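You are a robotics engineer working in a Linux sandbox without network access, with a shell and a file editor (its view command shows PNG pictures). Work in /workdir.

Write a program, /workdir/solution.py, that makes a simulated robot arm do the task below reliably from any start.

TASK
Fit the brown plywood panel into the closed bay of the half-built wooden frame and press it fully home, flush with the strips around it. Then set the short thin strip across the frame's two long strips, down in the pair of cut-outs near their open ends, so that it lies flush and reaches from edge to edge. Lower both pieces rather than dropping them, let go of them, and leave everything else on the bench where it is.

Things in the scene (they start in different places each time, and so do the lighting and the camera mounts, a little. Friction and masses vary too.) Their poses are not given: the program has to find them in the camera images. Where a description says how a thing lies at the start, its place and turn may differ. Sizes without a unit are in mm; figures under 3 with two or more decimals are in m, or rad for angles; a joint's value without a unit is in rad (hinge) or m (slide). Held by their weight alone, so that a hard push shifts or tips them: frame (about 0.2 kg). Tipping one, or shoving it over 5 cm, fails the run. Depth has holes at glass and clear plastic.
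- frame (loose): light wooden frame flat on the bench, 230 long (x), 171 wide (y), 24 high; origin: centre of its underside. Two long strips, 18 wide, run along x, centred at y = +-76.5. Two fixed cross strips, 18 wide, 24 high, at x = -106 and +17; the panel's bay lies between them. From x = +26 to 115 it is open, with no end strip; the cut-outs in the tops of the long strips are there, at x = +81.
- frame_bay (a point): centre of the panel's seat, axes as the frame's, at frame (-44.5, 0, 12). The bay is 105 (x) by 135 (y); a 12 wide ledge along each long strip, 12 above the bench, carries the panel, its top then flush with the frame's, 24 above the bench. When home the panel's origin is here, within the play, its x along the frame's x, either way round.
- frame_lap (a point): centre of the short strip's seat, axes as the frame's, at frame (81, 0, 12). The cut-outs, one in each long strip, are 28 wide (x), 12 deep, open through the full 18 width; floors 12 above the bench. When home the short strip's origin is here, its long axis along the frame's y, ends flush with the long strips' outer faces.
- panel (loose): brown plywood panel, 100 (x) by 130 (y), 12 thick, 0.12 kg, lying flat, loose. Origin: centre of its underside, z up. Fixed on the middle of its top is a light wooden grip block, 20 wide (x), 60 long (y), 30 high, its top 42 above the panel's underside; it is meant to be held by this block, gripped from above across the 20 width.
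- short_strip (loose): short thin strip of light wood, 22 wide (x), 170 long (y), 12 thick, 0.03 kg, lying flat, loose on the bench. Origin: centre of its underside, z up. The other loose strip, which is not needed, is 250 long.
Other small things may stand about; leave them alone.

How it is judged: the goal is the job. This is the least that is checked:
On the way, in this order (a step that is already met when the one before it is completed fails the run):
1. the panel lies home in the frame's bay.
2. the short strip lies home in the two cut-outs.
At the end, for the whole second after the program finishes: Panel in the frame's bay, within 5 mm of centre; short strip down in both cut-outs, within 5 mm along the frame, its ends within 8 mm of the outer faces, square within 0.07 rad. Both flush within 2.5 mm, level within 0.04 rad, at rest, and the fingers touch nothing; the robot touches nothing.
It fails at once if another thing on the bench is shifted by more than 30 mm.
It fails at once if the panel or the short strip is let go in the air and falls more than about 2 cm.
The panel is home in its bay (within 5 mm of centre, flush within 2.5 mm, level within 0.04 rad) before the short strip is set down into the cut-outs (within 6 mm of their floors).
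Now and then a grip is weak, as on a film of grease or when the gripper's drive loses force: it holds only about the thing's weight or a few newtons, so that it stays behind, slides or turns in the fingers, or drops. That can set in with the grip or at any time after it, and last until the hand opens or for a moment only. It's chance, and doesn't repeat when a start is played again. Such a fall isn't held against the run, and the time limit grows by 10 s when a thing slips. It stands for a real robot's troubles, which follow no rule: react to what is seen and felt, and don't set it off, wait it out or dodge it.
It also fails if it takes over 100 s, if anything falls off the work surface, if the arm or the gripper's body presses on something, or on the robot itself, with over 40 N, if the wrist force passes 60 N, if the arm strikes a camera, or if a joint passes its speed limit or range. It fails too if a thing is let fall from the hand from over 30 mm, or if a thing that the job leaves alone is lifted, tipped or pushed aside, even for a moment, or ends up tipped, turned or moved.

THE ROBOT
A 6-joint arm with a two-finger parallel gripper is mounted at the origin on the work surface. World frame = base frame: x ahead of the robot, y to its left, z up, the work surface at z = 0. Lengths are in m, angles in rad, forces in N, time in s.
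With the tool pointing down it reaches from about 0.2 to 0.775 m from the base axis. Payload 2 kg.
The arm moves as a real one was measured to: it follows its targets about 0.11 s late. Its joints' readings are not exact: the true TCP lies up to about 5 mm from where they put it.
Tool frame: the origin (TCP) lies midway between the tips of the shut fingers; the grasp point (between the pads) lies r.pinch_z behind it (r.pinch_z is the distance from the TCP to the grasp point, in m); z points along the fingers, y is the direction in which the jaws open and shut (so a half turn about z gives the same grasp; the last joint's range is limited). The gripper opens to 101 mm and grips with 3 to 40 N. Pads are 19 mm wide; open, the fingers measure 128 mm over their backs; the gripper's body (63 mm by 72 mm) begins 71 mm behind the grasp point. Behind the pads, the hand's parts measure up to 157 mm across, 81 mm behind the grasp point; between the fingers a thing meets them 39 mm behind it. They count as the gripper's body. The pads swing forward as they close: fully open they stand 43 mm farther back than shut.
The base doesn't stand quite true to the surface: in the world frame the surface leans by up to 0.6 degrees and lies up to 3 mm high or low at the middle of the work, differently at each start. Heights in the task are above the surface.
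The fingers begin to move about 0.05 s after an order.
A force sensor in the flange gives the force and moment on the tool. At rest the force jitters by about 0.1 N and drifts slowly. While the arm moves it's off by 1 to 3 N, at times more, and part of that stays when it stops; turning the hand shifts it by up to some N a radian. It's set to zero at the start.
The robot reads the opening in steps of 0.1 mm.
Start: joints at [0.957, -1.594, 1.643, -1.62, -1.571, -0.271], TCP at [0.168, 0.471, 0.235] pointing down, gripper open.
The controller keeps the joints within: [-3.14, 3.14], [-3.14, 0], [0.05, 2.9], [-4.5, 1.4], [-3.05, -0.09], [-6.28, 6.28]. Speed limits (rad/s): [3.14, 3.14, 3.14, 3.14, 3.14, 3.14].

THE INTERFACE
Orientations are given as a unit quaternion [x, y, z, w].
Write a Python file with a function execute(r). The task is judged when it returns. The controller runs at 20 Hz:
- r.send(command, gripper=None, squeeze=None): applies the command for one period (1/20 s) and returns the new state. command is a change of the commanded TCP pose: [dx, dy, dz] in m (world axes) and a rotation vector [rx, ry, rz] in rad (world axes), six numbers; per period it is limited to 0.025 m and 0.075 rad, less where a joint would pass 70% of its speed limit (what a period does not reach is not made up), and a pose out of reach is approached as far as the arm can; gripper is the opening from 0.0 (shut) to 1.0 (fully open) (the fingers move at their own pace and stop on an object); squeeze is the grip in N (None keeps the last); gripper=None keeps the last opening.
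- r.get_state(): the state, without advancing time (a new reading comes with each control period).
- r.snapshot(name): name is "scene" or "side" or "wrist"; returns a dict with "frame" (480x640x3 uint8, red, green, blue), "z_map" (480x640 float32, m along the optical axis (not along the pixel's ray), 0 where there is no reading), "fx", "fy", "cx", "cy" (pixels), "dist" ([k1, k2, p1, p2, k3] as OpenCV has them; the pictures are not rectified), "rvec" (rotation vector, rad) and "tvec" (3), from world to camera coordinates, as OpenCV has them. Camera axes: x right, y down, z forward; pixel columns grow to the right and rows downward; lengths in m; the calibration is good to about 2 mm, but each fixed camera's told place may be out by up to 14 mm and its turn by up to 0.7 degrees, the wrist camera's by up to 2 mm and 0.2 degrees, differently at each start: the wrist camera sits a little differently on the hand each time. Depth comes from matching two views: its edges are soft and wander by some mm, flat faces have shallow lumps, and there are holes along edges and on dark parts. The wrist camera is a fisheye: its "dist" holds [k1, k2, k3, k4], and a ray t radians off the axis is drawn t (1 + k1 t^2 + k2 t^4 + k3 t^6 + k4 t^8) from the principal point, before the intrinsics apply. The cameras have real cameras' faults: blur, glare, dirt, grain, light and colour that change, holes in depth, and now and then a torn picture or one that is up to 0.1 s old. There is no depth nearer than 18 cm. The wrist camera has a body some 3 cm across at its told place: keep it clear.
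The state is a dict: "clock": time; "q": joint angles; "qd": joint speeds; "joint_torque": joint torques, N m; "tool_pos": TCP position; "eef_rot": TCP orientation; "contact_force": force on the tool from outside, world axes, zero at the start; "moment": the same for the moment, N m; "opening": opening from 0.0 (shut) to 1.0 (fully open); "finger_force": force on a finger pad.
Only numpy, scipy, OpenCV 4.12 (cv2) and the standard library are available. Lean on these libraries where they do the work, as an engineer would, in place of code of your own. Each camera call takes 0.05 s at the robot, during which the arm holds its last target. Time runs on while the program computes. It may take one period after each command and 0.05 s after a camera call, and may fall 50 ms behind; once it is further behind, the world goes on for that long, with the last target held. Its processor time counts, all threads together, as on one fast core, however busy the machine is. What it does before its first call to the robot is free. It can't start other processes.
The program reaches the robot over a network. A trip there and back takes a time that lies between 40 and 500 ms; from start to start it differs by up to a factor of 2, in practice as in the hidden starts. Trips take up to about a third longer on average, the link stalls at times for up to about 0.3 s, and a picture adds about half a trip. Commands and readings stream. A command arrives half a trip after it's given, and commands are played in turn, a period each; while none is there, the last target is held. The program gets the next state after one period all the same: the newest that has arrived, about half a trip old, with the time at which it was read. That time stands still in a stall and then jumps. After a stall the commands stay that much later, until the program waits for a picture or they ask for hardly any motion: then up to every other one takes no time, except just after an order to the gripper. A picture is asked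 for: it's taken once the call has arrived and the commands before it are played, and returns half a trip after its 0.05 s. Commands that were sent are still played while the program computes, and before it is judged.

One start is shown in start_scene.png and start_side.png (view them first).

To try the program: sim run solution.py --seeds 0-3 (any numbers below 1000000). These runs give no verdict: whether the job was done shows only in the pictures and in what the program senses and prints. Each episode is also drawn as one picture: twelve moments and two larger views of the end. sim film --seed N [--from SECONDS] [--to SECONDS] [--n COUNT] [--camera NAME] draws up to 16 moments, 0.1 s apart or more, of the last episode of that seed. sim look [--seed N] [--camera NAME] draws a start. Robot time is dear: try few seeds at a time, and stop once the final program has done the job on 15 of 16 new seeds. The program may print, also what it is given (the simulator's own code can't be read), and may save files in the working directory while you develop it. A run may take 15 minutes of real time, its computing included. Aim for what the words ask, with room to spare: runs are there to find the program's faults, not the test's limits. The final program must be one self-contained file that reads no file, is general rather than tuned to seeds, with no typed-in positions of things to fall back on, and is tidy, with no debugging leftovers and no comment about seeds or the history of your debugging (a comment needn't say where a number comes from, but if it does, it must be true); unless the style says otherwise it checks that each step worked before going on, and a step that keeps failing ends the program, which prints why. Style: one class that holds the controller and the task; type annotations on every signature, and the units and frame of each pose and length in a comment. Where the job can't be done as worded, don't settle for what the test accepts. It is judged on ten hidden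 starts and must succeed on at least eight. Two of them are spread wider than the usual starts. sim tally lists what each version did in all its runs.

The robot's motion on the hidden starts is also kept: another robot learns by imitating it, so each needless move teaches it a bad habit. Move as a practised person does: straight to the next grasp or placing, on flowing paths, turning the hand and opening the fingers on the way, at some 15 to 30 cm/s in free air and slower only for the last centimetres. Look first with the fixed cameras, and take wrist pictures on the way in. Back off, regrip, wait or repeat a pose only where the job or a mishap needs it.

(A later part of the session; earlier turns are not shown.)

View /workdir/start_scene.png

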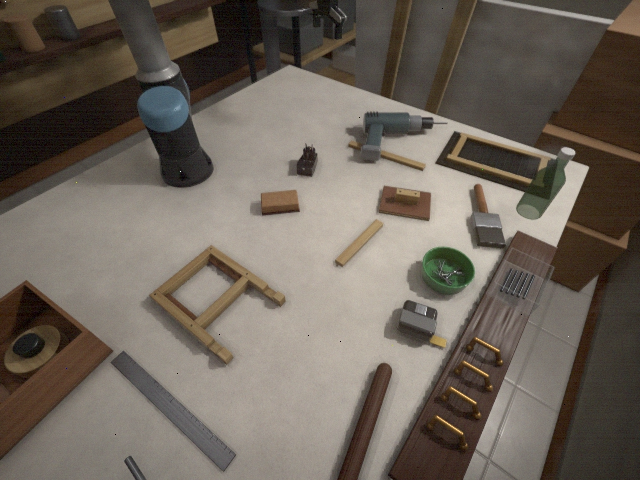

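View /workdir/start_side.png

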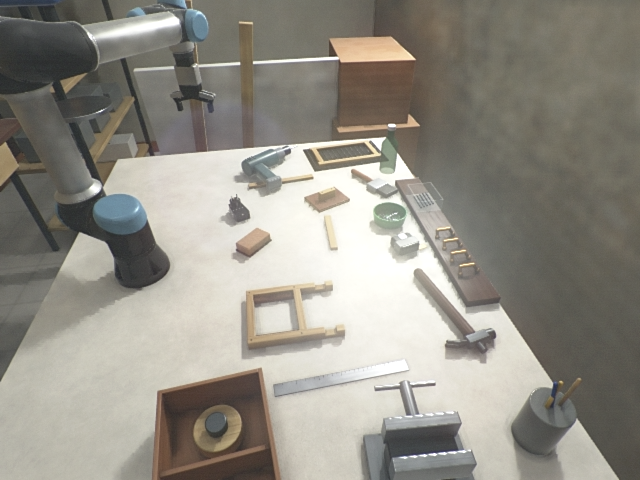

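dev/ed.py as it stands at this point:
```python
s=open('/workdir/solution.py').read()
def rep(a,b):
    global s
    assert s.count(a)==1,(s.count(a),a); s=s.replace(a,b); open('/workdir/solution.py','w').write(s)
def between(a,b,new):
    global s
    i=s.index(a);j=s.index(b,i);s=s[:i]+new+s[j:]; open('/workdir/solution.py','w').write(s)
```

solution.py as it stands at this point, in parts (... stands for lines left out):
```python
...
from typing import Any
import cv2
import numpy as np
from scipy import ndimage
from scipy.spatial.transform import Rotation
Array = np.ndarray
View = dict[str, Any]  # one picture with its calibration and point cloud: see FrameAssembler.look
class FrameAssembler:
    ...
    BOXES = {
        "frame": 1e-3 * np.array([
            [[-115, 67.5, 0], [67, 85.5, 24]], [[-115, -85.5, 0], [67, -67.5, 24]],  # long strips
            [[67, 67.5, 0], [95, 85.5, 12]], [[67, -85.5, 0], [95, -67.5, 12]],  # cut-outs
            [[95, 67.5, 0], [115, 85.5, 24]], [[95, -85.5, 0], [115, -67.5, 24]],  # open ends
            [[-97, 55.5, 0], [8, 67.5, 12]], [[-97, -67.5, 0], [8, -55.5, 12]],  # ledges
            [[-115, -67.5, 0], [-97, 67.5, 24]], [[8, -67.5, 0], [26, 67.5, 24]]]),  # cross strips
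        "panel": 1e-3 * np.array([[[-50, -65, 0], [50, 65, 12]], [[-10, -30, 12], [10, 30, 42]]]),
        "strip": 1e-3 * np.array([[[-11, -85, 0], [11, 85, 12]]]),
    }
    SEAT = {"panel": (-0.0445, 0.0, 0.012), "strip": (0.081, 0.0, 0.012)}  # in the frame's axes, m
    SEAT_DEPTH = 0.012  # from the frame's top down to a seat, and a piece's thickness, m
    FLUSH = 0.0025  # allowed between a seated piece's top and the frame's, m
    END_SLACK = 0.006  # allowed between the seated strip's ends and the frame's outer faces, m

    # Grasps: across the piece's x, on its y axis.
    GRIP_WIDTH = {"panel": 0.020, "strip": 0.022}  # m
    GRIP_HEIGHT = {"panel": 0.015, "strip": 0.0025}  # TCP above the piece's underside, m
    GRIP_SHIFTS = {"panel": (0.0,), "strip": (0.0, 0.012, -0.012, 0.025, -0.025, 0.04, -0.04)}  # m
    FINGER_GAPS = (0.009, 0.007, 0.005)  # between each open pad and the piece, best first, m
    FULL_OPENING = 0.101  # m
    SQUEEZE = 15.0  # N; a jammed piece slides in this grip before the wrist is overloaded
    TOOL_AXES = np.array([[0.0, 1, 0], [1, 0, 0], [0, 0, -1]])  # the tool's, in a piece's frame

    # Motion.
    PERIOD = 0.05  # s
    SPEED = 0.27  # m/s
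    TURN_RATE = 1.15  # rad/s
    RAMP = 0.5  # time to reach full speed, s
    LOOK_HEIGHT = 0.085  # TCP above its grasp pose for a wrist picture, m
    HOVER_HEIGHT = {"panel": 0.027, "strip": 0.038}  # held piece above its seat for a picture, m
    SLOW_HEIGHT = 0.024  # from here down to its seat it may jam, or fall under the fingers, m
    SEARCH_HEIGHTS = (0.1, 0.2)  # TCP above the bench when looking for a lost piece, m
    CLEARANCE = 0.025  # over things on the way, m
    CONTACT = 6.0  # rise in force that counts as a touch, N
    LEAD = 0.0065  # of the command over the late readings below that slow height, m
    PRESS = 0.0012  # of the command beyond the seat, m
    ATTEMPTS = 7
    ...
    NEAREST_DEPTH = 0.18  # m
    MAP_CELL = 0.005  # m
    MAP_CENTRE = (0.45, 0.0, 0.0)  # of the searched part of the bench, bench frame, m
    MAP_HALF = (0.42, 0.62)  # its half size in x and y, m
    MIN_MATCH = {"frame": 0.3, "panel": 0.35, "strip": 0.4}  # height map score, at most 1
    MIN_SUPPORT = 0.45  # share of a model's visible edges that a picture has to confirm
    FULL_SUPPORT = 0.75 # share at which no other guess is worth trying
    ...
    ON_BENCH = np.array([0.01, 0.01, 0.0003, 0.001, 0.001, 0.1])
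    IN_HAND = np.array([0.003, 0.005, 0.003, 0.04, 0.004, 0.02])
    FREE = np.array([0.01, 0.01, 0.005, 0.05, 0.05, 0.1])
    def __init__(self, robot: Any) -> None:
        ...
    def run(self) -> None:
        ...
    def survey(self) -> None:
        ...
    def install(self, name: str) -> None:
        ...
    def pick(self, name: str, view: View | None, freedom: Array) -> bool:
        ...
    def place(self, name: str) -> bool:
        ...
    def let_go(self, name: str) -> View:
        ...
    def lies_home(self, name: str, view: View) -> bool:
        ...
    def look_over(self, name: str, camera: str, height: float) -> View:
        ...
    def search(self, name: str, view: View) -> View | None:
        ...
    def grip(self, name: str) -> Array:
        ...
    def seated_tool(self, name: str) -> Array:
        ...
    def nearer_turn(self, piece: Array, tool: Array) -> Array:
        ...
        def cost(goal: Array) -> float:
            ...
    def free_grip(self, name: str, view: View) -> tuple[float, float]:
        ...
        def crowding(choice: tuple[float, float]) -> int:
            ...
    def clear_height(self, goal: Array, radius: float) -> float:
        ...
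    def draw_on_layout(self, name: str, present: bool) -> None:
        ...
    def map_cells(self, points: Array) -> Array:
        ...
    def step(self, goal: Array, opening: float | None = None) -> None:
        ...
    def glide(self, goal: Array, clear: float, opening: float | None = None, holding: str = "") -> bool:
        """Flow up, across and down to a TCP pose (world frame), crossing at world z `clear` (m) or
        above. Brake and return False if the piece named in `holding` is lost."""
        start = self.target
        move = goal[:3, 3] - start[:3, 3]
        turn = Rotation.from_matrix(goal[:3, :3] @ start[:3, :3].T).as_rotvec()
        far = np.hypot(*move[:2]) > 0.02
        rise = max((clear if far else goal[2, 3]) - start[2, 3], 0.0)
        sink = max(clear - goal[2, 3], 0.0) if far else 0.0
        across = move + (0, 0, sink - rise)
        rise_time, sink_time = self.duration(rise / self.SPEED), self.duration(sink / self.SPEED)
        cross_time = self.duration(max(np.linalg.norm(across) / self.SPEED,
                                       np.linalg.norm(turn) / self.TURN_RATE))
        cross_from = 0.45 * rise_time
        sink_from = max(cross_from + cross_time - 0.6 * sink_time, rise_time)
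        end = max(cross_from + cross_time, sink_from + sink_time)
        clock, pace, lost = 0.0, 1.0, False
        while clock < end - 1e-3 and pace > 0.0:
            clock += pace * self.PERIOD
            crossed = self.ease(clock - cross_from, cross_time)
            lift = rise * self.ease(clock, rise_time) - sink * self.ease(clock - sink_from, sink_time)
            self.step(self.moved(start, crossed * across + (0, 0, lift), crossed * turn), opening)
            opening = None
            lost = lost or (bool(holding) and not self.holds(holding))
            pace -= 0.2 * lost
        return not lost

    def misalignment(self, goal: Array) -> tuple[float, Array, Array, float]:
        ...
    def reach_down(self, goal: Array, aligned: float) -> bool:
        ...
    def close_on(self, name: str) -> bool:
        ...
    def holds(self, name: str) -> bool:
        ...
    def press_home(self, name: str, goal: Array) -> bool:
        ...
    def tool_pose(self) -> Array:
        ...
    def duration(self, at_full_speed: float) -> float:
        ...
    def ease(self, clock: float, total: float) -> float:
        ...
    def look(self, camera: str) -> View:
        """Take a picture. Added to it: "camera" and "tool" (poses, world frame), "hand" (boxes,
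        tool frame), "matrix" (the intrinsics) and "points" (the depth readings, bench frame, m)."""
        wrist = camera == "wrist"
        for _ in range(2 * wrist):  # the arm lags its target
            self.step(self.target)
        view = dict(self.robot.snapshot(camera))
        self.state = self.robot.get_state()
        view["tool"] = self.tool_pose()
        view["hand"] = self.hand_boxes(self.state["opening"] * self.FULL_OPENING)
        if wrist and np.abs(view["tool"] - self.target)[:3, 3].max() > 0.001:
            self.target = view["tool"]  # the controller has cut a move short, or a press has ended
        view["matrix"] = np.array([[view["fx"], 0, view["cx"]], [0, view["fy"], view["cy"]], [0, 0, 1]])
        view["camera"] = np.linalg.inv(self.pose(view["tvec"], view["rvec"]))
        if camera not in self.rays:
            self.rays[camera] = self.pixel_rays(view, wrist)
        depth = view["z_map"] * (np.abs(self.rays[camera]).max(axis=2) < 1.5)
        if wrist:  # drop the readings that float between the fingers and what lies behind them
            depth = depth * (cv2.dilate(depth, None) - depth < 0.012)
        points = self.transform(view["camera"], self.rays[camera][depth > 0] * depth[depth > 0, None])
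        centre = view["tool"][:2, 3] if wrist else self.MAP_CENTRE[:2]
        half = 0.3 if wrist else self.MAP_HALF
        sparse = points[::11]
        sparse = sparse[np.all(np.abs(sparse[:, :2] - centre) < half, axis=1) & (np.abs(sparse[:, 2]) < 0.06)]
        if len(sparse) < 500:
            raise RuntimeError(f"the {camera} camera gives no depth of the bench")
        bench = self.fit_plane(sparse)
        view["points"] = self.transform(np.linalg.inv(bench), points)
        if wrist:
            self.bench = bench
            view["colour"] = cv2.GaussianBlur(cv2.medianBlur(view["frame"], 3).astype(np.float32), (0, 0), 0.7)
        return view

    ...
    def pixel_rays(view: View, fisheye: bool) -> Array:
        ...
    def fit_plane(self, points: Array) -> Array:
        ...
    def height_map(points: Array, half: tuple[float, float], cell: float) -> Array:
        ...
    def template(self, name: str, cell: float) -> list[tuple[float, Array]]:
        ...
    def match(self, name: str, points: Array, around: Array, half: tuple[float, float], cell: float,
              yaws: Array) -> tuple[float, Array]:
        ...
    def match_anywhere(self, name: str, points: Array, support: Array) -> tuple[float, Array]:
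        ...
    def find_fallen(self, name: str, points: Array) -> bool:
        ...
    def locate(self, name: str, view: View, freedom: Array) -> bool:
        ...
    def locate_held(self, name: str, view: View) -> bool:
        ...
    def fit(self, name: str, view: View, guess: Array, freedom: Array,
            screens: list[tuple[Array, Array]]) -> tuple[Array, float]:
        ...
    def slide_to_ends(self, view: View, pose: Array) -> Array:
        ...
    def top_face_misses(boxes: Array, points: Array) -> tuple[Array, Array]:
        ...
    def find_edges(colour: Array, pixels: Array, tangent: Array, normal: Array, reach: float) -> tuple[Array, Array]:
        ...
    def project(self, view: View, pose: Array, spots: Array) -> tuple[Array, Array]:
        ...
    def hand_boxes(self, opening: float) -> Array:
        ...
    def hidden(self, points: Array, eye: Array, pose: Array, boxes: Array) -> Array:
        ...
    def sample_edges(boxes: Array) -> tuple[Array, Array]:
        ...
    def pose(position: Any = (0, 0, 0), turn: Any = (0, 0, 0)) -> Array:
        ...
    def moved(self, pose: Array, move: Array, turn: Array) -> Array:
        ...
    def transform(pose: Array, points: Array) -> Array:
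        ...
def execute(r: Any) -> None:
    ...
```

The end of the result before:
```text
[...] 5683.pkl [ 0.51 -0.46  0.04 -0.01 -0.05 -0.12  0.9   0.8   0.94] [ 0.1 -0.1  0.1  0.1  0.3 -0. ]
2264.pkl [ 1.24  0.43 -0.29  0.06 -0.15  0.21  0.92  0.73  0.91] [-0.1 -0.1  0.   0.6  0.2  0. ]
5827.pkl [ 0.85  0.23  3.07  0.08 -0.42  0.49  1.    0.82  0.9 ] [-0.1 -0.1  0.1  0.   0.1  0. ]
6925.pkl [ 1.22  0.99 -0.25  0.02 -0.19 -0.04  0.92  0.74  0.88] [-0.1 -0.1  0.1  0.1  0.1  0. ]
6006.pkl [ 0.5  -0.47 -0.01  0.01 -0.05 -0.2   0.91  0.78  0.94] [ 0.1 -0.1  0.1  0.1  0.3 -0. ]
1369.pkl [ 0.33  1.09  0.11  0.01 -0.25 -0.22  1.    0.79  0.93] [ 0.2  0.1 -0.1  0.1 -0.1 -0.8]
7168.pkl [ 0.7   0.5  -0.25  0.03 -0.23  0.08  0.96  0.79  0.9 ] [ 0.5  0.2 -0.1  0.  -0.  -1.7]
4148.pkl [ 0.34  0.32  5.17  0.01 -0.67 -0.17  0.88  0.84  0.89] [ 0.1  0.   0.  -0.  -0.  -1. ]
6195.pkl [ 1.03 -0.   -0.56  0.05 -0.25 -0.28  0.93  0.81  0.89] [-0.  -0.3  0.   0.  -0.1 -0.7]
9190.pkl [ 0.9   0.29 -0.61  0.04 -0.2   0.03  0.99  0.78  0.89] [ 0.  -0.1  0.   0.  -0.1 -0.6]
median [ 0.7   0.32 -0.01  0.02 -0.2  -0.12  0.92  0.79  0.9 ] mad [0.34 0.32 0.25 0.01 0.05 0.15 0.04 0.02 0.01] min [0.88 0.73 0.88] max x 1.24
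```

```bash
cd /workdir; python3 - <<'E'
import sys;sys.path.insert(0,'dev')
from ed import *
rep('''        rise_time, sink_time = self.duration(rise / self.SPEED), self.duration(sink / self.SPEED)
''','''        rise_time = self.duration(rise / self.SPEED)
        sink_time = max(self.duration(sink / self.SPEED), 0.6) if sink > 0.0 else 0.0  # gently: a picture follows
''')
rep("range(2 * wrist)","range(3 * wrist)")
rep("SQUEEZE = 15.0","SQUEEZE = 12.0")
E
cat solution.py
```

```text
"""Fit the plywood panel into the frame's bay, then lay the short strip into its cut-outs.

A fixed camera finds the parts roughly, by matching their shapes to a height map. On each way
down, one wrist picture refines that by fitting box models to edges and depth. A held piece and
the frame are fitted in the same picture, so that errors of the arm and of the camera mount
cancel. Seating is guarded by force, and is checked in a picture after letting go.

Conventions: lengths are in m, angles in rad, forces in N, times in s. A pose is a 4x4 matrix that
takes a thing's own coordinates to those of the frame named in its comment. "World" is the robot's
base frame; "bench" has its xy plane on the work surface, as the picture at hand shows it. A box
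is [lowest corner, highest corner].
"""
from typing import Any

import cv2
import numpy as np
from scipy import ndimage
from scipy.spatial.transform import Rotation

Array = np.ndarray
View = dict[str, Any]  # one picture with its calibration and point cloud: see FrameAssembler.look


class FrameAssembler:
    """The controller and the task."""

    # Shapes: boxes in each thing's own frame, m.
    BOXES = {
        "frame": 1e-3 * np.array([
            [[-115, 67.5, 0], [67, 85.5, 24]], [[-115, -85.5, 0], [67, -67.5, 24]],  # long strips
            [[67, 67.5, 0], [95, 85.5, 12]], [[67, -85.5, 0], [95, -67.5, 12]],  # cut-outs
            [[95, 67.5, 0], [115, 85.5, 24]], [[95, -85.5, 0], [115, -67.5, 24]],  # open ends
            [[-97, 55.5, 0], [8, 67.5, 12]], [[-97, -67.5, 0], [8, -55.5, 12]],  # ledges
            [[-115, -67.5, 0], [-97, 67.5, 24]], [[8, -67.5, 0], [26, 67.5, 24]]]),  # cross strips
        "panel": 1e-3 * np.array([[[-50, -65, 0], [50, 65, 12]], [[-10, -30, 12], [10, 30, 42]]]),
        "strip": 1e-3 * np.array([[[-11, -85, 0], [11, 85, 12]]]),
    }
    SEAT = {"panel": (-0.0445, 0.0, 0.012), "strip": (0.081, 0.0, 0.012)}  # in the frame's axes, m
    SEAT_DEPTH = 0.012  # from the frame's top down to a seat, and a piece's thickness, m
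    FLUSH = 0.0025  # allowed between a seated piece's top and the frame's, m
    END_SLACK = 0.006  # allowed between the seated strip's ends and the frame's outer faces, m

    # Grasps: across the piece's x, on its y axis.
    GRIP_WIDTH = {"panel": 0.020, "strip": 0.022}  # m
    GRIP_HEIGHT = {"panel": 0.015, "strip": 0.0025}  # TCP above the piece's underside, m
    GRIP_SHIFTS = {"panel": (0.0,), "strip": (0.0, 0.012, -0.012, 0.025, -0.025, 0.04, -0.04)}  # m
    FINGER_GAPS = (0.009, 0.007, 0.005)  # between each open pad and the piece, best first, m
    FULL_OPENING = 0.101  # m
    SQUEEZE = 12.0  # N; a jammed piece slides in this grip before the wrist is overloaded
    TOOL_AXES = np.array([[0.0, 1, 0], [1, 0, 0], [0, 0, -1]])  # the tool's, in a piece's frame

    # Motion.
    PERIOD = 0.05  # s
    SPEED = 0.27  # m/s
    TURN_RATE = 1.15  # rad/s
    RAMP = 0.5  # time to reach full speed, s
    LOOK_HEIGHT = 0.085  # TCP above its grasp pose for a wrist picture, m
    HOVER_HEIGHT = {"panel": 0.027, "strip": 0.038}  # held piece above its seat for a picture, m
    SLOW_HEIGHT = 0.024  # from here down to its seat it may jam, or fall under the fingers, m
    SEARCH_HEIGHTS = (0.1, 0.2)  # TCP above the bench when looking for a lost piece, m
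    CLEARANCE = 0.025  # over things on the way, m
    CONTACT = 6.0  # rise in force that counts as a touch, N
    LEAD = 0.0065  # of the command over the late readings below that slow height, m
    PRESS = 0.0012  # of the command beyond the seat, m
    ATTEMPTS = 7

    # Perception.
    NEAREST_DEPTH = 0.18  # m
    MAP_CELL = 0.005  # m
    MAP_CENTRE = (0.45, 0.0, 0.0)  # of the searched part of the bench, bench frame, m
    MAP_HALF = (0.42, 0.62)  # its half size in x and y, m
    MIN_MATCH = {"frame": 0.3, "panel": 0.35, "strip": 0.4}  # height map score, at most 1
    MIN_SUPPORT = 0.45  # share of a model's visible edges that a picture has to confirm
    FULL_SUPPORT = 0.75 # share at which no other guess is worth trying
    # How far a fit may stray from its guess: x, y, z (m) and turns about them (rad), own frame.
    ON_BENCH = np.array([0.01, 0.01, 0.0003, 0.001, 0.001, 0.1])
    IN_HAND = np.array([0.003, 0.005, 0.003, 0.04, 0.004, 0.02])
    FREE = np.array([0.01, 0.01, 0.005, 0.05, 0.05, 0.1])

    def __init__(self, robot: Any) -> None:
        self.edges = {name: self.sample_edges(boxes) for name, boxes in self.BOXES.items()}
        self.rays: dict[str, Array] = {}  # per camera, each pixel's ray at depth 1, camera frame
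        self.poses: dict[str, Array] = {}  # of things that lie still, bench frame
        self.rough = set(self.BOXES)  # those that only the fixed camera has placed so far
        self.bench = np.eye(4)  # pose of the bench, world frame, from the last wrist picture
        self.overview = "scene"  # the fixed camera in use
        self.layout = np.zeros((1, 1))  # its height map without the piece in work, bench frame, m
        self.map_shift = np.zeros(3)  # from its bench frame to the wrist camera's, m
        self.held = np.eye(4)  # pose of the held piece, tool frame
        self.opening = self.FULL_OPENING  # the fingers' opening around the piece in work, m
        self.robot = robot
        self.state: dict[str, Any] = robot.get_state()
        self.target = self.tool_pose()  # commanded TCP pose, world frame

    # ---------------------------------------------------------------- the task

    def run(self) -> None:
        """Do the job; raise RuntimeError, with the reason, if a step keeps failing."""
        self.survey()
        self.install("panel")
        self.install("strip")

    def survey(self) -> None:
        """Find the frame and both pieces with a fixed camera."""
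        missing: list[str] = []
        for camera in ("scene", "scene", "side", "side"):
            view = self.look(camera)
            found = {name: self.match_anywhere(name, view["points"], np.eye(4)) for name in self.BOXES}
            missing = [name for name, (score, _) in found.items() if score < self.MIN_MATCH[name]]
            if not missing:
                self.overview = camera
                self.poses = {name: pose for name, (_, pose) in found.items()}
                heights = self.height_map(view["points"] - self.MAP_CENTRE, self.MAP_HALF, self.MAP_CELL)
                self.layout = ndimage.median_filter(np.nan_to_num(heights), 3)
                return
        raise RuntimeError(f"the fixed cameras do not show the {' or the '.join(missing)}")

    def install(self, name: str) -> None:
        """Bring one piece home, finding and taking it again after a mishap."""
        self.draw_on_layout(name, present=False)
        view = None
        for attempt in range(self.ATTEMPTS):
            if not self.pick(name, view, self.FREE if attempt else self.ON_BENCH):
                problem = "could not be gripped"
            elif not self.place(name):
                problem = "slipped from the fingers"
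            elif not self.lies_home(name, self.let_go(name)):
                problem = "does not lie home"
            else:
                break
            print(f"The {name} {problem}: looking for it again.")
            view = self.look_over(name, "wrist", self.SEARCH_HEIGHTS[0])
            if self.lies_home(name, view):
                break
            view = self.search(name, view)
        else:
            raise RuntimeError(f"the {name} is not home after {self.ATTEMPTS} attempts")
        self.draw_on_layout(name, present=True)
        print(f"The {name} is home.")

    def pick(self, name: str, view: View | None, freedom: Array) -> bool:
        """Approach and grip a piece. A wrist view, if given, has just located it from close by."""
        width = self.GRIP_WIDTH[name]
        if view is None:
            above = self.nearer_turn(self.bench @ self.poses[name], self.grip(name))
            above = above @ self.pose((0, 0, -self.LOOK_HEIGHT))
            self.glide(above, self.clear_height(above, 0.06), width + 2 * self.FINGER_GAPS[0])
            for _ in range(2):
                view = self.look("wrist")
                if self.locate(name, view, freedom):
                    break
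            else:
                return False
        shift, self.opening = self.free_grip(name, view)
        piece = self.bench @ self.poses[name]
        goal = self.nearer_turn(piece @ self.pose((0, shift, 0)), self.grip(name))
        self.held = np.linalg.inv(goal) @ piece
        if not self.reach_down(goal, self.BOXES[name][:, 1, 2].max() + 0.01 - self.GRIP_HEIGHT[name]):
            return False
        self.held[1, 3] = 0.0  # the closing fingers centre the piece
        return self.close_on(name)

    def place(self, name: str) -> bool:
        """Carry the held piece to its seat and press it home; False if it is lost on the way."""
        for _ in range(self.ATTEMPTS):
            above = self.pose((0, 0, self.HOVER_HEIGHT[name])) @ self.seated_tool(name)
            hang = self.held[2, 3]  # piece's underside below the TCP, m
            if not self.glide(above, self.clear_height(above, 0.1) + hang, holding=name):
                return False
            for _ in range(3):
                view = self.look("wrist")
                if not self.holds(name):
                    return False
                if self.locate_held(name, view) & self.locate("frame", view, self.ON_BENCH):
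                    break
            else:
                print(f"The pictures of the {name} over the frame are unclear: going by feel.")
            seated = self.press_home(name, self.seated_tool(name))
            if not self.holds(name):
                return False
            if seated:
                return True
            print(f"The {name} stopped short of its seat: aligning it again.")
        raise RuntimeError(f"the {name} could not be brought into its seat")

    def let_go(self, name: str) -> View:
        """Open the fingers and return a wrist view of the piece in its seat."""
        self.opening = self.GRIP_WIDTH[name] + 2 * self.FINGER_GAPS[0]
        for _ in range(5):
            self.step(self.target, self.opening)
        if name == "strip":  # the last piece, and too near the camera for depth: withdraw first
            self.glide(self.pose((0, 0, self.LOOK_HEIGHT)) @ self.target, 0.0)
        return self.look("wrist")

    def lies_home(self, name: str, view: View) -> bool:
        """Whether a wrist view shows the piece in its seat, flush with the frame."""
        far = np.hypot(*(self.poses["frame"] - view["tool"])[:2, 3]) > 0.2
        if far or not self.locate("frame", view, self.ON_BENCH):
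            return False
        seat = self.poses["frame"] @ self.pose(self.SEAT[name])
        _, rise = self.top_face_misses(self.BOXES[name], self.transform(np.linalg.inv(seat), view["points"]))
        if len(rise) < 200 or np.percentile(np.abs(rise), 80) > self.FLUSH:
            return False
        self.poses[name] = seat
        if name == "panel":  # it can only be flush inside the bay, whereas the strip can stick out
            return True
        return (self.locate(name, view, self.FREE)
                and abs((np.linalg.inv(seat) @ self.poses[name])[1, 3]) < self.END_SLACK)

    def look_over(self, name: str, camera: str, height: float) -> View:
        """Take a picture with the open hand `height` (m) over where a piece was last known to be."""
        last = self.poses[name]
        spot = self.bench @ self.pose((*last[:2, 3], height), (0, 0, np.arctan2(last[1, 0], last[0, 0])))
        above = self.nearer_turn(spot, self.pose(turn=self.TOOL_AXES))
        self.glide(above, self.clear_height(above, 0.06), self.opening)
        return self.look(camera)

    def search(self, name: str, view: View) -> View | None:
        """Find a piece after a mishap, flat or leaning, starting with a wrist view over it. Return
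        that view if it will do to grip the piece by."""
        if self.find_fallen(name, view["points"]):
            below = np.linalg.inv(self.nearer_turn(self.bench @ self.poses[name], self.grip(name))) @ self.target
            in_line = np.hypot(*below[:2, 3]) < 0.03 and Rotation.from_matrix(below[:3, :3]).magnitude() < 0.3
            return view if in_line and self.locate(name, view, self.FREE) else None
        for camera, shift in (("wrist", 0.0), (self.overview, self.map_shift)):
            if self.find_fallen(name, self.look_over(name, camera, self.SEARCH_HEIGHTS[1])["points"] + shift):
                return None
        raise RuntimeError(f"the {name} is nowhere to be seen in a pose that can be gripped")

    # ---------------------------------------------------------------- planning

    def grip(self, name: str) -> Array:
        """TCP pose for a grasp at the piece's middle, piece's frame."""
        return self.pose((0, 0, self.GRIP_HEIGHT[name]), self.TOOL_AXES)

    def seated_tool(self, name: str) -> Array:
        """TCP pose (world frame) that puts the held piece in its seat."""
        seat = self.bench @ self.poses["frame"] @ self.pose(self.SEAT[name])
        return self.nearer_turn(seat, np.linalg.inv(self.held))

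    def nearer_turn(self, piece: Array, tool: Array) -> Array:
        """TCP pose (world frame) for `tool` (piece's frame), the piece (world frame) taken either
        way round: whichever turns the hand less and keeps the last joint well in its range."""
        def cost(goal: Array) -> float:
            turn = Rotation.from_matrix(goal[:3, :3] @ self.target[:3, :3].T).as_rotvec()[2]
            swing = np.arctan2(goal[1, 3], goal[0, 3]) - self.state["q"][0]
            return abs(turn) + 10.0 * (abs(self.state["q"][5] - turn + swing) > 5.3)

        return min((piece @ self.pose(turn=(0, 0, half)) @ tool for half in (0.0, np.pi)), key=cost)

    def free_grip(self, name: str, view: View) -> tuple[float, float]:
        """The shift along the piece and the opening (m) that keep the hand off other things."""
        width = self.GRIP_WIDTH[name]
        points = self.transform(np.linalg.inv(self.poses[name] @ self.grip(name)), view["points"])  # tool frame
        x, y, z = np.abs(points[:, 0]), np.abs(points[:, 1]), -points[:, 2]
        points = points[(x < 0.08) & (y > width / 2 + 0.008) & (y < 0.06) & (z > 0.004) & (z < 0.075), None]

        def crowding(choice: tuple[float, float]) -> int:
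            shift, opening = choice
            low, high = (self.hand_boxes(opening) + (shift, 0, 0)).transpose(1, 0, 2)
            in_the_way = np.all(points < high + 0.002, axis=2) & np.all(points[..., :2] > low[:, :2] - 0.002, axis=2)
            return int(in_the_way.any(axis=1).sum()) // 20

        return min(((shift, width + 2 * gap) for shift in self.GRIP_SHIFTS[name]
                    for gap in self.FINGER_GAPS), key=crowding)

    def clear_height(self, goal: Array, radius: float) -> float:
        """World z (m) that clears all within `radius` (m) of the way to `goal` (world frame)."""
< truncated lines 269-530 >
...                    "strip": np.arange(0, 180, 5)}[name])
        return self.match(name, points, support @ self.pose(self.MAP_CENTRE), self.MAP_HALF, self.MAP_CELL, yaws)

    def find_fallen(self, name: str, points: Array) -> bool:
        """Update a lost piece's pose from points (bench frame, m). It is sought flat on the bench,
        and on the plane of the largest patch that is new to the layout."""
        supports = [np.eye(4)]
        if name not in self.rough:
            points = points[points[:, 2] < 0.1]
            cells = np.clip(self.map_cells(points - self.map_shift), 0, np.array(self.layout.shape) - 1)
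            new = points[:, 2] > ndimage.maximum_filter(self.layout, 5)[tuple(cells.T)] + 0.006
            fallen = new & (np.hypot(*(points[:, :2] - self.poses[name][:2, 3]).T) < 0.25)
            changed = np.zeros(self.layout.shape, bool)
            changed[tuple(cells[fallen].T)] = True
            labels, count = ndimage.label(ndimage.binary_opening(changed, np.ones((3, 3))))
            if count:
                largest = labels[tuple(cells.T)] == 1 + np.bincount(labels.ravel())[1:].argmax()
                supports.append(self.fit_plane(points[fallen & largest]) @ self.pose((0, 0, -self.SEAT_DEPTH)))
            points = points[new | (points[:, 2] < 0.006)]
        hits = [self.match_anywhere(name, points, support) for support in supports]
        score, pose = max(hits, key=lambda hit: hit[0])
        if score < self.MIN_MATCH[name]:
            return False
        self.poses[name] = pose
        return True

    # ---------------------------------------------------------------- fitting models to wrist views

    def locate(self, name: str, view: View, freedom: Array) -> bool:
        """Update the pose of a thing that lies still, from near where it is known to be."""
        guess, points = self.poses[name], view["points"]
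        others = [other for other in self.BOXES if other != name and other not in self.rough]
        screens = [(self.bench @ self.poses[other], self.BOXES[other]) for other in others]
        for piece in others if name == "frame" else ():
            own = self.transform(np.linalg.inv(self.poses[piece]), points)
            points = points[np.any(np.abs(own[:, :2]) > self.BOXES[piece][0, 1, :2] + 0.002, axis=1)
                            | (own[:, 2] < 0.0)]
        half = float(np.hypot(*self.BOXES[name][:, 1, :2].max(axis=0))) + 0.055
        score, rough = self.match(name, points, guess, (half, half), 0.0025, np.radians(np.arange(-9, 10, 3)))
        pose, support = self.fit(name, view, self.bench @ rough, freedom, screens)
        if support < self.MIN_SUPPORT or score < 0.5 * self.MIN_MATCH[name]:
            return False
        if name == "strip":
            pose = self.slide_to_ends(view, pose)
        self.poses[name] = np.linalg.inv(self.bench) @ pose
        if name in self.rough:  # the fixed camera is off by about as much for the other things
            self.rough.remove(name)
            correction = (self.poses[name] - guess)[:3, 3] * (1, 1, 0)
            self.map_shift += correction
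            for other in self.rough:
                self.poses[other][:3, 3] += correction
        return True

    def locate_held(self, name: str, view: View) -> bool:
        """Update the pose of the held piece in the hand, which may have slid or turned there."""
        slips = [((0, 0, 0), 0.0)]  # slide (m) and turn about the closing axis (rad), tool frame
        slips += [((x, 0, z), 0.0) for x in (0.0, 0.007, -0.007) for z in (0.004, 0.012)]
        slips += [((0, 0, 0.002), turn) for turn in (0.12, -0.12, 0.25, -0.25, 0.4, -0.4)]
        pose, support = self.held, 0.0
        for slide, turn in slips:
            guess = view["tool"] @ self.pose(slide, (0, turn, 0)) @ self.held
            pose, support = max((pose, support), self.fit(name, view, guess, self.IN_HAND, []),
                                key=lambda result: result[1])
            if support > self.FULL_SUPPORT:
                break
        if support < self.MIN_SUPPORT:
            return False
        if name == "strip":
            pose = self.slide_to_ends(view, pose)
        self.held = np.linalg.inv(view["tool"]) @ pose
        self.poses[name] = np.linalg.inv(self.bench) @ pose
        return True

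    def fit(self, name: str, view: View, guess: Array, freedom: Array,
            screens: list[tuple[Array, Array]]) -> tuple[Array, float]:
        """Fit a thing's edges to the picture and its top faces to the depth, from `guess` (world
        frame). `screens` are (pose in the world frame, boxes) of things that may hide it. Return its
        pose (world frame) and the share of its visible edges that the picture confirms."""
        boxes = self.BOXES[name]
        spots, along = self.edges[name]
        screens = [*screens, (guess, boxes), (view["tool"], view["hand"])]
        seen = ~np.any([self.hidden(self.transform(guess, spots), view["camera"][:3, 3], *screen)
                        for screen in screens], axis=0)
        spots, along = spots[seen], along[seen]
        if len(spots) < 20:
            return guess, 0.0
        cloud = self.transform(np.linalg.inv(guess) @ self.bench, view["points"][::3])
        cloud = cloud[np.all(np.abs(cloud[:, :2]) < boxes[:, 1, :2].max(axis=0) + 0.01, axis=1)]
        change, support = np.zeros(6), 0.0  # translation (m) and rotation vector (rad), own frame
        for reach in (5.0, 3.0, 2.0, 1.5, 1.2):  # how far off an edge is expected to be, pixels
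            shift = self.pose(change[:3], change[3:])
            pixels, per_metre = self.project(view, guess @ shift, spots)
            tangent = np.einsum("nij,nj->ni", per_metre, along)
            tangent /= np.linalg.norm(tangent, axis=1, keepdims=True) + 1e-9
            normal = tangent[:, ::-1] * (1, -1)
            offset, clarity = self.find_edges(view["colour"], pixels, tangent, normal, reach)
            gain = np.einsum("ni,nij->nj", normal, per_metre)
            edge_weight = clarity / (1 + (2 * offset / reach) ** 2) ** 2
            support = float(np.mean((np.abs(offset) < 1.2) & (clarity > 0.3)))

            faces, rise = self.top_face_misses(boxes, self.transform(np.linalg.inv(shift), cloud))
            depth_weight = min(1.0, 60 / max(len(rise), 1)) / 0.001 ** 2 / (1 + (rise / (0.002 * reach)) ** 2) ** 2
            up = np.tile((0.0, 0.0, 1.0), (len(faces), 1))

            rows = np.r_[np.c_[gain, np.cross(spots, gain)], np.c_[up, np.cross(faces, up)], np.eye(6)]
            root = np.sqrt(np.r_[edge_weight, depth_weight, freedom ** -2])
            change += np.linalg.lstsq(rows * root[:, None], np.r_[offset, rise, -change] * root, rcond=None)[0]
        return guess @ self.pose(change[:3], change[3:]), support

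    def slide_to_ends(self, view: View, pose: Array) -> Array:
        """The strip's pose (world frame) shifted along its length to where the view shows its ends,
        which are too small a part of its outline to steer the fit."""
        _, half, top = self.BOXES["strip"][0, 1]
        end = round(1000 * half)
        past = np.abs(np.arange(-end - 12, end + 13)) - end  # how far past an end each sample lies, mm
        shifts = 0.001 * np.arange(-45, 46)  # m
        ys = 0.001 * np.arange(-end - 57, end + 58)  # all samples, for any shift, m
        spots = np.array([(x, y, top) for x in (-0.005, 0.0, 0.005) for y in ys])
        world = self.transform(pose, spots)
        pixels, per_metre = self.project(view, pose, spots)
        expected = self.transform(np.linalg.inv(view["camera"]), world)[:, 2]
        measured = ndimage.map_coordinates(view["z_map"], pixels.T[::-1], order=0)
        seen = (measured > expected - 0.005) | ~self.hidden(world, view["camera"][:3, 3], view["tool"], view["hand"])
        empty = measured > expected + 0.005
        solid = np.where(measured > 0, ~empty, expected < self.NEAREST_DEPTH)
        normal = per_metre[:, :, 1] / np.linalg.norm(per_metre[:, :, 1], axis=1, keepdims=True)
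        offset, clarity = self.find_edges(view["colour"], pixels, normal[:, ::-1] * (1, -1), normal, 1.0)
        empty, solid, edge = ((seen * sign).reshape(3, -1).mean(axis=0)
                              for sign in (empty, solid, clarity * np.exp(-offset ** 2)))

        # Depth is soft at an edge, so the last few mm are left to the colour.
        scores = (np.correlate(empty - solid, past > 3) + np.correlate(0.2 * solid - 1.5 * empty, past < -3)
                  + 10 * np.correlate(edge, past == 0) - 50 * np.abs(shifts))
        return pose @ self.pose((0, shifts[scores.argmax()], 0))

    @staticmethod
    def top_face_misses(boxes: Array, points: Array) -> tuple[Array, Array]:
        """The points (own frame, m) well inside one of a thing's top faces, and their height over it."""
        outside = np.maximum(boxes[:, 0, :2] - points[:, None, :2], points[:, None, :2] - boxes[:, 1, :2]).max(axis=2)
        inner = np.where(outside < -0.005, boxes[:, 1, 2], -1.0).max(axis=1)
        tallest_near = np.where(outside < 0.005, boxes[:, 1, 2], 0.0).max(axis=1)
        keep = (inner == tallest_near) & (np.abs(points[:, 2] - inner) < 0.025)
        return points[keep], points[keep, 2] - inner[keep]

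    @staticmethod
    def find_edges(colour: Array, pixels: Array, tangent: Array, normal: Array, reach: float) -> tuple[Array, Array]:
        """For each expected edge point, the distance (pixels) along its normal to the likeliest edge
        in the picture, and that edge's clarity from 0 to 1."""
        across = np.arange(-np.ceil(2 * reach) - 1, np.ceil(2 * reach) + 1.25, 0.5)
        grid = (pixels[:, None, None] + across[None, :, None, None] * normal[:, None, None]
                + np.array([-1.5, 0, 1.5])[None, None, :, None] * tangent[:, None, None])
        grid = grid.reshape(len(pixels), -1, 2).astype(np.float32)
        profile = cv2.remap(colour, grid, None, cv2.INTER_LINEAR, borderMode=cv2.BORDER_REPLICATE)
        profile = profile.reshape(len(pixels), -1, 3, 3).mean(axis=2) + 4.0
        # Changes of hue count for more than changes of brightness, which shadows make too.
        step = profile[:, 2:] - profile[:, :-2]
        hue = profile.mean(axis=1, keepdims=True) + 2 * profile[:, 1:-1]
        hue /= np.linalg.norm(hue, axis=2, keepdims=True)
        brighter = (step * hue).sum(axis=2)
        recoloured = np.linalg.norm(step - brighter[..., None] * hue, axis=2)
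        strength = np.hypot(0.6 * brighter, 2.5 * recoloured) / profile.mean(axis=(1, 2))[:, None]
        left, middle, right = strength[:, :-2], strength[:, 1:-1], strength[:, 2:]
        across = across[2:-2]
        peaks = np.where((middle >= left) & (middle > right), middle, 0.0)
        best = np.arange(len(pixels)), (peaks * np.exp(-0.5 * (across / reach) ** 2)).argmax(axis=1)
        fraction = (right - left)[best] / (2 * (2 * middle - left - right)[best] + 1e-9)
        return across[best[1]] + 0.5 * np.clip(fraction, -0.5, 0.5), np.minimum(peaks[best] / 0.15, 1.0)

    def project(self, view: View, pose: Array, spots: Array) -> tuple[Array, Array]:
        """Wrist pixels of a thing's points (own frame, m) at `pose` (world frame), and how far each
        moves (pixels) per m along the thing's axes."""
        to_camera = np.linalg.inv(view["camera"]) @ pose
        pixels, jacobian = cv2.fisheye.projectPoints(self.transform(to_camera, spots)[:, None], np.zeros(3),
                                                     np.zeros(3), view["matrix"], np.asarray(view["dist"]))
        return pixels[:, 0], jacobian[:, 11:14].reshape(-1, 2, 3) @ to_camera[:3, :3]

    def hand_boxes(self, opening: float) -> Array:
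        """The gripper's body, links and fingers at an opening (m), as boxes in the tool frame, m."""
        gap = opening / 2
        side = np.array([[[-0.012, gap - 0.001, -0.045], [0.012, gap + 0.015, 0.0]],
                         [[-0.017, 0.008, -0.09], [0.017, gap + 0.03, -0.042]]])
        body = [[[-0.02, -0.04, -0.1], [0.02, 0.04, -0.072]], [[-0.033, -0.04, -0.2], [0.033, 0.04, -0.1]]]
        return np.concatenate([body, side, np.sort(side * (1, -1, 1), axis=1)])

    def hidden(self, points: Array, eye: Array, pose: Array, boxes: Array) -> Array:
        """Which points the boxes at `pose` hide from `eye` (all in the world frame, m)."""
        inverse = np.linalg.inv(pose)
        points = self.transform(inverse, points)[:, None, None]
        sight = self.transform(inverse, eye) - points
        crossings = (boxes + np.array([[2e-4], [-2e-4]]) - points) / np.where(sight == 0, 1e-12, sight)
        enter, leave = crossings.min(axis=2).max(axis=2), crossings.max(axis=2).min(axis=2)
        return np.any((enter < leave) & (leave > 0) & (enter < 1), axis=1)

    @staticmethod
    def sample_edges(boxes: Array) -> tuple[Array, Array]:
        """Points (own frame, m) and directions along the level edges of joined boxes."""
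        spots, directions = [], []
        for box in boxes:
            for axis in (0, 1):
                steps = np.arange(box[0, axis] + 0.003, box[1, axis] - 0.002, 0.004)
                for side in box[:, 1 - axis]:
                    for z in box[:, 2]:
                        spots += [(s, side, z) if axis == 0 else (side, s, z) for s in steps]
                        directions += [np.eye(3)[axis]] * len(steps)
        spots, directions = np.array(spots), np.array(directions)
        sideways = np.cross(directions, (0, 0, 1))
        solid = np.zeros(len(spots), int)
        for side, up in ((1, 1), (1, -1), (-1, 1), (-1, -1)):
            probe = (spots + 1e-4 * (side * sideways + (0, 0, up) + 0.1 * directions))[:, None]
            solid += np.all((probe > boxes[:, 0]) & (probe < boxes[:, 1]), axis=2).any(axis=1)
        return spots[solid % 2 == 1], directions[solid % 2 == 1]

    # ---------------------------------------------------------------- poses

    @staticmethod
    def pose(position: Any = (0, 0, 0), turn: Any = (0, 0, 0)) -> Array:
        """Pose from a position (m) and a rotation vector (rad) or matrix."""
        pose = np.eye(4)
        pose[:3, :3] = turn if np.ndim(turn) == 2 else cv2.Rodrigues(np.array(turn, float))[0]
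        pose[:3, 3] = position
        return pose

    def moved(self, pose: Array, move: Array, turn: Array) -> Array:
        """A pose shifted (m) and turned about its own origin (rad), both in its parent's axes."""
        return self.pose(pose[:3, 3] + move, self.pose(turn=turn)[:3, :3] @ pose[:3, :3])

    @staticmethod
    def transform(pose: Array, points: Array) -> Array:
        """Points (m) from a pose's own frame to its parent's."""
        pose = pose.astype(np.result_type(points, np.float32))
        return points @ pose[:3, :3].T + pose[:3, 3]


def execute(r: Any) -> None:
    """Entry point: `r` is the robot."""
    try:
        FrameAssembler(r).run()
    except RuntimeError as reason:
        print(f"Stopped: {reason}.")
```

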